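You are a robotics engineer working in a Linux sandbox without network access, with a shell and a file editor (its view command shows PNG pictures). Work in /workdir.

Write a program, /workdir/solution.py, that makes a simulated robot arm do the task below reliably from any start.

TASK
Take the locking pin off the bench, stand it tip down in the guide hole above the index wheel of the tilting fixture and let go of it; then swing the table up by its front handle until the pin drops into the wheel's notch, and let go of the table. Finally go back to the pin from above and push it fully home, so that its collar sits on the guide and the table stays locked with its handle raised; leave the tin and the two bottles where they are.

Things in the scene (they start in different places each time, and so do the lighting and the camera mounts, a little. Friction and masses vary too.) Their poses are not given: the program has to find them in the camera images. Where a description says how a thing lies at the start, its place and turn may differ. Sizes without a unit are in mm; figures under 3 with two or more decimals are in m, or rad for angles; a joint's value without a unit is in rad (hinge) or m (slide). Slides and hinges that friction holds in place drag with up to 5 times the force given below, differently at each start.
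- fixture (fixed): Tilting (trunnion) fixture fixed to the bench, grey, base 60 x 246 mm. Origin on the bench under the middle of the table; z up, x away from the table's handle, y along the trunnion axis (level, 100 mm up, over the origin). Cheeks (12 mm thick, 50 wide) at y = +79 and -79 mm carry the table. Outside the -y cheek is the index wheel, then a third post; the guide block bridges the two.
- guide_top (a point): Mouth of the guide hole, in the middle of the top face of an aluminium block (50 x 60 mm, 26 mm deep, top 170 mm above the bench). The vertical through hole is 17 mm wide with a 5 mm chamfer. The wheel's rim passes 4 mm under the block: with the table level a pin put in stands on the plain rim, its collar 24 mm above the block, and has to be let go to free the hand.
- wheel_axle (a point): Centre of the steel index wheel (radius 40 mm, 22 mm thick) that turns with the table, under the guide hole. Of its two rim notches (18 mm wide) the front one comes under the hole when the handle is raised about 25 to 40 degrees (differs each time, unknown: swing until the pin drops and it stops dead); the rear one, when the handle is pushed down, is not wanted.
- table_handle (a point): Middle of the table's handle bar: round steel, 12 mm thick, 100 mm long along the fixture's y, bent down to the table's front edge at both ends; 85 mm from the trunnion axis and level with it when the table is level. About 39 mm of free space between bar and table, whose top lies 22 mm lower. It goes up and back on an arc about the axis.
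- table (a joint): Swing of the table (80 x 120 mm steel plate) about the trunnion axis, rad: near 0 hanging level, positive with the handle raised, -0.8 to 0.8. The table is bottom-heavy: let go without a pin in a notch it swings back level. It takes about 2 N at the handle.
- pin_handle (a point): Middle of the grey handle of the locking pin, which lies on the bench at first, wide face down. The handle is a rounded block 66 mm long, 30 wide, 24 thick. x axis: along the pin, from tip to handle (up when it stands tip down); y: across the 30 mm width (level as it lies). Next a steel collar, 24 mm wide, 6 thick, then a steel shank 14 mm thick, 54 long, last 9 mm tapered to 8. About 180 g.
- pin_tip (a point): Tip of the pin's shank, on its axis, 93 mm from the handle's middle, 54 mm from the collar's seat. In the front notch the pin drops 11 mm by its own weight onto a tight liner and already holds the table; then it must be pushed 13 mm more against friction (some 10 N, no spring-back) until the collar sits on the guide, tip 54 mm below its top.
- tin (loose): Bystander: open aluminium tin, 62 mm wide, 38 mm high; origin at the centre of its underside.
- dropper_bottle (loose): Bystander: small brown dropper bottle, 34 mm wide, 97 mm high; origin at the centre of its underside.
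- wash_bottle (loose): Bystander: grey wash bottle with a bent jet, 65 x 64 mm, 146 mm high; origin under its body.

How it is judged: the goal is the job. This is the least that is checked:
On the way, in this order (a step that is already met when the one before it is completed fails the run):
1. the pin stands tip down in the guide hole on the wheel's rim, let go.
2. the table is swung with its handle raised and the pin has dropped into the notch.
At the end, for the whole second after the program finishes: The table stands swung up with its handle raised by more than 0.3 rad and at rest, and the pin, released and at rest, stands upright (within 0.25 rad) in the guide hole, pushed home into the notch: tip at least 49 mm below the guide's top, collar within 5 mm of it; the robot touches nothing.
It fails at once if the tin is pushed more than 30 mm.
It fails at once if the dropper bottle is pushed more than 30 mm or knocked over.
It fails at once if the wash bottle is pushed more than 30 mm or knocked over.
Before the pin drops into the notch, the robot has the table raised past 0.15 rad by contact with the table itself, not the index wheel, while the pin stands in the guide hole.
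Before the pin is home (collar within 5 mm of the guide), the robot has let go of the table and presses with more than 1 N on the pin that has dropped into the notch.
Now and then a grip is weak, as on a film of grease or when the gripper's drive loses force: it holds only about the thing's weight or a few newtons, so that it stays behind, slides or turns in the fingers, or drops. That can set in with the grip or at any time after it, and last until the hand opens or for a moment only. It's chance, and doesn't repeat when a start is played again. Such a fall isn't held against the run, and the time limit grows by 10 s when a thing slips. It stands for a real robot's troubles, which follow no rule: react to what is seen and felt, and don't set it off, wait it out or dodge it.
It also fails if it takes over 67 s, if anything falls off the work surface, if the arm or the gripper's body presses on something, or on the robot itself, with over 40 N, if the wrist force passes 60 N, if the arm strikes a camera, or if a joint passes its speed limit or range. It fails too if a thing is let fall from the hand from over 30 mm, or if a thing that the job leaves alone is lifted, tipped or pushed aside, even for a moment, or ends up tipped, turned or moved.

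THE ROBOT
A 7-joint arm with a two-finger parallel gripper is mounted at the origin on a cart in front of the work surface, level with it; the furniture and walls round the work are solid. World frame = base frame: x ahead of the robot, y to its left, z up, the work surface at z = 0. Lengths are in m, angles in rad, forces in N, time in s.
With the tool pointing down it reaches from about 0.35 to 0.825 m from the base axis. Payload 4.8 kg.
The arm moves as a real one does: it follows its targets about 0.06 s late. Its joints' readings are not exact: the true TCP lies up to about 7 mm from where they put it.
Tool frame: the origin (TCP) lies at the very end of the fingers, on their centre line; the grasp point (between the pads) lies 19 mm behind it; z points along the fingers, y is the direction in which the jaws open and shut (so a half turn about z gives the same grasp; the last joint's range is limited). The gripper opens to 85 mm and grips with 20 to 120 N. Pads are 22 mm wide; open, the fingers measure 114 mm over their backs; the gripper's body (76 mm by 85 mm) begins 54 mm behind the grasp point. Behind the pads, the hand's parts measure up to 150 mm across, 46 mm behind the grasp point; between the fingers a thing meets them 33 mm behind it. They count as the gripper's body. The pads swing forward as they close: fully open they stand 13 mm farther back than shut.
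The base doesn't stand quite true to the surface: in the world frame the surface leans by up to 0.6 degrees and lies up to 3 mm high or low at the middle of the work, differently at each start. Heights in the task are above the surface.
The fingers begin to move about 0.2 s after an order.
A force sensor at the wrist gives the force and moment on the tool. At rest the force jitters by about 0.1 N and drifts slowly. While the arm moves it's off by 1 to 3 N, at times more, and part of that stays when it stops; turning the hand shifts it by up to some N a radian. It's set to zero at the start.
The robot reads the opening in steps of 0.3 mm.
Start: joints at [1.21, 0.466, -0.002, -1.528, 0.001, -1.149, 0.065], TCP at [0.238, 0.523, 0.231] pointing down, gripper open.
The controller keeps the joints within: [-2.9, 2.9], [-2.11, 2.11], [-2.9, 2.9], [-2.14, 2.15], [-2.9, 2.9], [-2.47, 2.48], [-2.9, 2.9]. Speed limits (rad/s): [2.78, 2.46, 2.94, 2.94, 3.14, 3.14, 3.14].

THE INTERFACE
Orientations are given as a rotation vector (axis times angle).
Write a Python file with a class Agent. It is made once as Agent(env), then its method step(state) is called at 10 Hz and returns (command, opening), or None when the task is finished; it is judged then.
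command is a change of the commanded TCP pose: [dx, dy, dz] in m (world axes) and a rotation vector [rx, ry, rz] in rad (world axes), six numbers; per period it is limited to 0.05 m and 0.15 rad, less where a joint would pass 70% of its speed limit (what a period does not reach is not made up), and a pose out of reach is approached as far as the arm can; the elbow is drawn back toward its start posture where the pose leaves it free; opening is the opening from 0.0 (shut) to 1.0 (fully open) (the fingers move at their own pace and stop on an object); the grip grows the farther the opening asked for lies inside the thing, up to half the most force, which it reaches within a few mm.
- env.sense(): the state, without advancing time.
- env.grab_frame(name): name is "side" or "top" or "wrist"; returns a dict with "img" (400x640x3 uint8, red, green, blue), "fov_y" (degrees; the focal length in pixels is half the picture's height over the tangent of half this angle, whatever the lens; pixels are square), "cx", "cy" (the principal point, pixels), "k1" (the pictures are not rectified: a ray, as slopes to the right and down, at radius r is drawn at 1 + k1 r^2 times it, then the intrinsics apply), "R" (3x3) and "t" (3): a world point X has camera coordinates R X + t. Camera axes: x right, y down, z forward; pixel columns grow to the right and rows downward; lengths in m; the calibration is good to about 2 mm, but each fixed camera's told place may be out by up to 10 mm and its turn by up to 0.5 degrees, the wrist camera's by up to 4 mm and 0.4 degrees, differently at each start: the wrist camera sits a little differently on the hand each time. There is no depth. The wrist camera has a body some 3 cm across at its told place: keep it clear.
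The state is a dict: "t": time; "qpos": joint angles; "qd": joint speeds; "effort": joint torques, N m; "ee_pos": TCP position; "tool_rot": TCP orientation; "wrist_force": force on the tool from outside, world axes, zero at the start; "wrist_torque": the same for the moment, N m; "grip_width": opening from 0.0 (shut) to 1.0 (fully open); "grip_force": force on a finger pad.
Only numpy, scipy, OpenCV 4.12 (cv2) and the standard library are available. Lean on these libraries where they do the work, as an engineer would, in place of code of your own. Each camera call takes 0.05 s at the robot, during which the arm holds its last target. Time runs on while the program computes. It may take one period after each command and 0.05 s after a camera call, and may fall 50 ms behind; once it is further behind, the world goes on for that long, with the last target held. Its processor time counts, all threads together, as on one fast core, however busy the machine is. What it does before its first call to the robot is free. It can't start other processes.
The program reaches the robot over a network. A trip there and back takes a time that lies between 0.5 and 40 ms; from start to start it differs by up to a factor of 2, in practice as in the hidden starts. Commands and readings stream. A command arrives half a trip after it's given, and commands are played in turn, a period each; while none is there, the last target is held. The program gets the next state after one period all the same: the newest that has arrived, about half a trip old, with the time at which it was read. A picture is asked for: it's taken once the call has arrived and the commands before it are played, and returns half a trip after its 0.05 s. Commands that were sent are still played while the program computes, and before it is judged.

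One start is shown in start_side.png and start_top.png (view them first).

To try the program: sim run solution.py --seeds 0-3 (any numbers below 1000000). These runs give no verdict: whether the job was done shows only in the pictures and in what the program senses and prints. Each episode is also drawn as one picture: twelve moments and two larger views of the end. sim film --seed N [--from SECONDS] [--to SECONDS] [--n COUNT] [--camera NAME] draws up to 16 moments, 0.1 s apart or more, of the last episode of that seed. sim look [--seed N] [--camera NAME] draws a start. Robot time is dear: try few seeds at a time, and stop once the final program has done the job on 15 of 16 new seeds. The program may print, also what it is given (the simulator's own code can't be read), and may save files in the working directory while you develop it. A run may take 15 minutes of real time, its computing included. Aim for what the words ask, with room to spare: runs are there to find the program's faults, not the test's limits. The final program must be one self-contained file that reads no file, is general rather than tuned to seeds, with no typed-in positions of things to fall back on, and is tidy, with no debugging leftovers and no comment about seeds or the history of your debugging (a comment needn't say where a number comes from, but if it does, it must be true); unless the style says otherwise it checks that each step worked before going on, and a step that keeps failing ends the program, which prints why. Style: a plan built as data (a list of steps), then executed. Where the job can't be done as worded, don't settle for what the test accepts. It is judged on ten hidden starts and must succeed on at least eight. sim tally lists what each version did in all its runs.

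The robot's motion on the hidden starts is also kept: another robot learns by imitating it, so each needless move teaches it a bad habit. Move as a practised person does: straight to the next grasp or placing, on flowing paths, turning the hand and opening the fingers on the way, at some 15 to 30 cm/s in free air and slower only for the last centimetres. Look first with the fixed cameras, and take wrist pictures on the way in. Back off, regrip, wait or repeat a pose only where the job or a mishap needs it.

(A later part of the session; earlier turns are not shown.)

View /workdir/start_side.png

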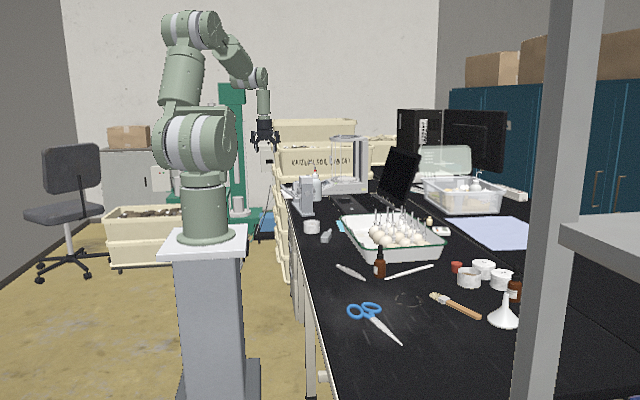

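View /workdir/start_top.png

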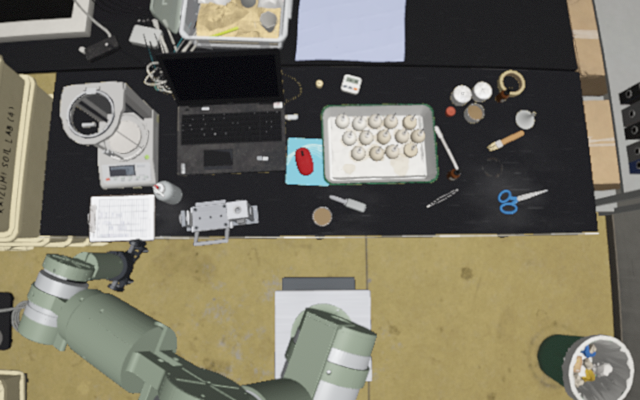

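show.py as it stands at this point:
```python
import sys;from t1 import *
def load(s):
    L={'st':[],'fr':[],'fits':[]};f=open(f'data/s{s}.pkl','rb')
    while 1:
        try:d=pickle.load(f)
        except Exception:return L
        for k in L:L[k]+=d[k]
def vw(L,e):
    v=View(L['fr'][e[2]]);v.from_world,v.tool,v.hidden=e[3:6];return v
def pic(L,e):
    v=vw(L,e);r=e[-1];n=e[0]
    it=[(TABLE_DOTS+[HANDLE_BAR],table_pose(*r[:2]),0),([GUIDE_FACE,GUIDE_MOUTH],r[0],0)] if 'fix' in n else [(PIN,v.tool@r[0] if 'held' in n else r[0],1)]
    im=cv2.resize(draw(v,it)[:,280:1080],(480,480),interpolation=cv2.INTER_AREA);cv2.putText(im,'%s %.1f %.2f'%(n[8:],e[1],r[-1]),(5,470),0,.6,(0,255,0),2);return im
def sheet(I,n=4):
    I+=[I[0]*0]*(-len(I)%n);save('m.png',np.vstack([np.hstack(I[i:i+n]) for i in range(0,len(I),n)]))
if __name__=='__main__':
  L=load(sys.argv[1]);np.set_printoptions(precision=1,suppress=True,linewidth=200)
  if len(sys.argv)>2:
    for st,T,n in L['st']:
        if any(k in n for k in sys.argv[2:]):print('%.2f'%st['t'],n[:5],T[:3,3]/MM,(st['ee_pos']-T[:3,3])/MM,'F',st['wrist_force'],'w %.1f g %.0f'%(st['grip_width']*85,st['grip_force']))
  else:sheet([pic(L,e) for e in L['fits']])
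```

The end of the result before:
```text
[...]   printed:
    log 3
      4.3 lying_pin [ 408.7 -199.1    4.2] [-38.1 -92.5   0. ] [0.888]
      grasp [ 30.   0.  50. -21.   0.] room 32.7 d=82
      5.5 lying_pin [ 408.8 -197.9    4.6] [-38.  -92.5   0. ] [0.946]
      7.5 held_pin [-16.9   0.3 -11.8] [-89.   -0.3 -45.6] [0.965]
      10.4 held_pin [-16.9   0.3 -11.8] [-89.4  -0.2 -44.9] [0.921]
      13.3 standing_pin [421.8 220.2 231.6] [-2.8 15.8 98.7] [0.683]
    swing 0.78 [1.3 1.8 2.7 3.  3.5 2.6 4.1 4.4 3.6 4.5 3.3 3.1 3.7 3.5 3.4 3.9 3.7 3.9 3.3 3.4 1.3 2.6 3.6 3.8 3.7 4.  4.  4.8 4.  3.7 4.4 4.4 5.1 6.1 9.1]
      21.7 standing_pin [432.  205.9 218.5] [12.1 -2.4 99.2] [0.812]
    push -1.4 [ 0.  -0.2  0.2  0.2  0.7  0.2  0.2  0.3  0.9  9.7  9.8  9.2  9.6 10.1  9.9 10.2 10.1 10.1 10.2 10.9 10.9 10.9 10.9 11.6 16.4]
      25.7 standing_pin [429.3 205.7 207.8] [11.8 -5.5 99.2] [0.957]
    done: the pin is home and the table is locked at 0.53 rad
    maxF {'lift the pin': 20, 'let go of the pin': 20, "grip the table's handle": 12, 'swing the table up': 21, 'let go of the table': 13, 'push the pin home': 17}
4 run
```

```bash
cd /workdir; python3 - <<'E'
from show import *
I=[]
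L=load(13);F=L['fits'];I+=[pic(L,F[i]) for i in (3,6,8,13)]
L=load(15);F=L['fits'];I+=[pic(L,F[i]) for i in (9,12,14,18)]
L=load(18);F=L['fits'];I+=[pic(L,F[i]) for i in (1,9,11)]
L=load(12);I.append(pic(L,L['fits'][-2]))
sheet(I)
E
python3 show.py 12 push | tail -32; python3 show.py 18 "let go of the pin"; python3 show.py 19 lower "let go of the pin" | tail -16
```

View /workdir/m.png

```text
22.23 push  [444.1 191.6 287.5] [-5.7 10.6  0.7] F [ 0.4 -0.6  0.6] w 0.0 g 0
22.32 push  [444.9 190.7 286.9] [-2.8  4.1 -0.8] F [-0.2 -1.1  0.2] w 0.0 g 0
22.48 push  [445.8 191.2 284.5] [-2.2  0.8  0.5] F [-0.  -0.1  0.3] w 0.0 g 0
22.58 push  [447.8 192.3 279.1] [-3.8 -1.1  5.8] F [-0.1 -0.5  0.1] w 0.0 g 0
22.68 push  [450.7 193.9 271.5] [-4.3 -3.2 13.3] F [-0.2  0.1  0.3] w 0.0 g 0
22.78 push  [453.5 195.5 263.8] [-1.4 -2.2 17.8] F [-0.5 -0.6  0.8] w 0.0 g 0
22.88 push  [455.5 196.6 258.4] [-0.3 -0.  14.2] F [1.  0.2 1.2] w 0.0 g 0
22.98 push  [456.4 197.1 256. ] [-2.4 -0.4  4. ] F [ 1.1 -0.   0.2] w 0.0 g 0
23.08 push  [456.6 197.2 254.4] [-3.3 -1.5 -2.4] F [-0.8 -0.9  3.3] w 0.0 g 2
23.18 push  [456.6 197.2 253.4] [-1.9 -1.  -1.9] F [-2.4 -1.5  6. ] w 0.0 g 3
23.28 push  [456.6 197.2 252.4] [-0.4  0.2 -0.2] F [0.2 0.  0.6] w 0.0 g 0
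23.38 push  [456.6 197.2 251.4] [0.3 1.2 2. ] F [ 0.1 -0.2  0.5] w 0.0 g 0
23.48 push  [456.6 197.2 250.4] [-0.2  1.2  3.1] F [-0.1 -0.4  0.1] w 0.0 g 0
23.58 push  [456.6 197.2 249.4] [-0.6  1.   3.2] F [ 0.1 -0.4 -0. ] w 0.0 g 0
23.68 push  [456.6 197.2 248.4] [-0.2  0.8  3.6] F [ 0.  -0.5 -0. ] w 0.0 g 0
23.78 push  [456.6 197.2 247.4] [0.6 0.3 4.2] F [-0.3 -0.3  0.5] w 0.0 g 0
23.88 push  [456.6 197.2 246.4] [0.9 0.2 4.2] F [-0.3 -0.2 11.4] w -0.0 g 5
23.98 push  [456.6 197.2 245.4] [0.8 0.2 3.5] F [-0.7 -0.6 11.8] w -0.0 g 6
24.08 push  [456.6 197.2 244.4] [0.5 0.2 2.7] F [-0.4 -0.6 11.3] w -0.0 g 6
24.18 push  [456.6 197.2 243.4] [0.3 0.3 2.4] F [-0.4 -1.  11.3] w -0.0 g 5
24.28 push  [456.6 197.2 242.4] [0.2 0.4 2.7] F [-0.8 -1.2 11.4] w -0.0 g 6
24.38 push  [456.6 197.2 241.4] [0.2 0.5 3. ] F [-0.9 -1.3 12. ] w -0.0 g 6
24.48 push  [456.6 197.2 240.4] [0.2 0.6 3.2] F [-1.  -1.3 12.5] w -0.0 g 6
24.58 push  [456.6 197.2 239.4] [0.4 0.3 3.1] F [-1.1 -1.2 13.3] w -0.0 g 6
24.68 push  [456.6 197.2 239. ] [0.3 0.2 2.2] F [-1.5 -1.6 13.7] w 0.0 g 6
24.78 push  [456.6 197.2 241.1] [ 0.2  0.3 -0.8] F [-1.9 -1.1 18.6] w 0.0 g 9
24.88 push  [456.6 197.2 245.6] [ 0.2  0.4 -5.6] F [-2.1 -1.7 22. ] w -0.0 g 11
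24.98 push  [456.6 197.2 254.6] [  0.3  -0.  -14.4] F [-0.3  0.3 18.5] w -0.0 g 9
25.08 push  [456.6 197.2 265.4] [ -3.9  -1.9 -23.8] F [-1.  -0.7 -0.6] w -0.0 g 0
25.18 push  [456.6 197.2 274.3] [ -5.   -2.2 -23.1] F [-0.4  0.3 -1.9] w 0.0 g 0
25.28 push  [456.6 197.2 278.9] [  0.5   0.4 -10.5] F [ 1.  -0.   0.1] w 0.0 g 0
25.38 push  [456.6 197.2 280. ] [4.  2.2 2.1] F [ 1.3 -0.1  1.1] w 0.0 g 0
19.18 let g [452.9 199.7 215.8] [-0.1 -0.2 -0. ] F [ 0.4 -2.7 -0.8] w 28.8 g 58
19.27 let g [452.9 199.7 215.8] [ 0.  -0.  -0.1] F [ 0.5 -2.5 -1. ] w 28.8 g 58
19.38 let g [452.9 199.7 215.8] [0.1 0.1 0.2] F [ 0.2 -2.7 -0.6] w 28.8 g 58
19.48 let g [452.9 199.7 215.8] [0.1 0.1 0.5] F [ 0.4 -2.5  1.3] w 42.0 g 0
19.57 let g [452.9 199.7 215.8] [-0.   0.1  0.8] F [ 0.4 -2.8  1.1] w 56.8 g 0
19.68 let g [452.7 200.8 216.1] [ 0.4 -0.7  0.2] F [-0.  -2.8  1.2] w 61.9 g 0
19.77 let g [452.  205.2 217.2] [ 1.1 -4.8 -0.7] F [ 0.2 -2.8  1.2] w 61.9 g 0
19.88 let g [450.6 214.7 219.6] [  3.1 -12.1  -3.4] F [-0.4 -2.7  0.9] w 61.9 g 0
19.98 let g [448.4 228.5 223.2] [  4.1 -21.   -3.3] F [-0.4 -2.8  1.6] w 61.9 g 0
20.07 let g [446.3 242.2 226.7] [  4.5 -24.1  -3. ] F [ 0.4 -3.3  1.2] w 61.9 g 0
11.66 lower [423.8 204.8 224.4] [-0.2 -0.2  2.6] F [-0.2  0.  -3. ] w 28.5 g 65
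11.76 lower [423.8 204.8 222.2] [-0.2 -0.3  2.4] F [ 0.1 -0.3 -3.4] w 28.5 g 65
11.86 lower [423.8 204.8 220. ] [0.1 0.1 3.6] F [-0.3 -0.5 -3.2] w 28.5 g 65
11.96 lower [423.8 204.8 217.8] [0.3 0.4 4.8] F [-0.5 -0.5 -2.6] w 28.5 g 65
12.06 lower [423.8 204.8 215.6] [0.3 0.5 5.1] F [-0.5 -0.7 -2.9] w 28.5 g 65
12.16 lower [423.8 204.8 214.6] [0.1 0.2 3.1] F [-0.3 -0.1 -2.7] w 28.5 g 65
12.26 let g [423.8 204.8 214.6] [ 0.  -0.2  0.8] F [-1.   4.2 19.3] w 28.5 g 67
12.36 let g [423.8 204.8 214.6] [ 0.5 -0.6  1. ] F [-0.5  2.5 13. ] w 28.5 g 67
12.46 let g [423.8 204.8 214.6] [ 0.4 -0.4  0.9] F [ 0.6  0.5 12.9] w 28.5 g 67
12.56 let g [423.8 204.8 214.6] [-0.2  0.3 -0.5] F [-0.3 -0.  -1. ] w 41.8 g 0
12.66 let g [423.8 204.8 214.6] [-0.2  0.5 -0. ] F [-0.6 -0.3 -0.9] w 56.6 g 0
12.76 let g [423.7 205.8 215.1] [ 0.2 -0.6 -0. ] F [-0.5 -0.3 -0.8] w 61.9 g 0
12.86 let g [423.1 209.8 217.1] [ 0.8 -4.6 -2.1] F [-0.3 -0.4 -0.9] w 61.9 g 0
12.96 let g [421.9 218.7 221.6] [  2.3 -11.2  -7.1] F [-0.3 -0.7 -1. ] w 61.9 g 0
13.06 let g [420.1 231.4 228.1] [  3.  -19.   -9.7] F [-0.2 -0.4 -0.6] w 61.9 g 0
13.16 let g [418.3 244.1 234.5] [  3.8 -22.5  -8.7] F [ 0.8  0.2 -1.4] w 61.9 g 0
```

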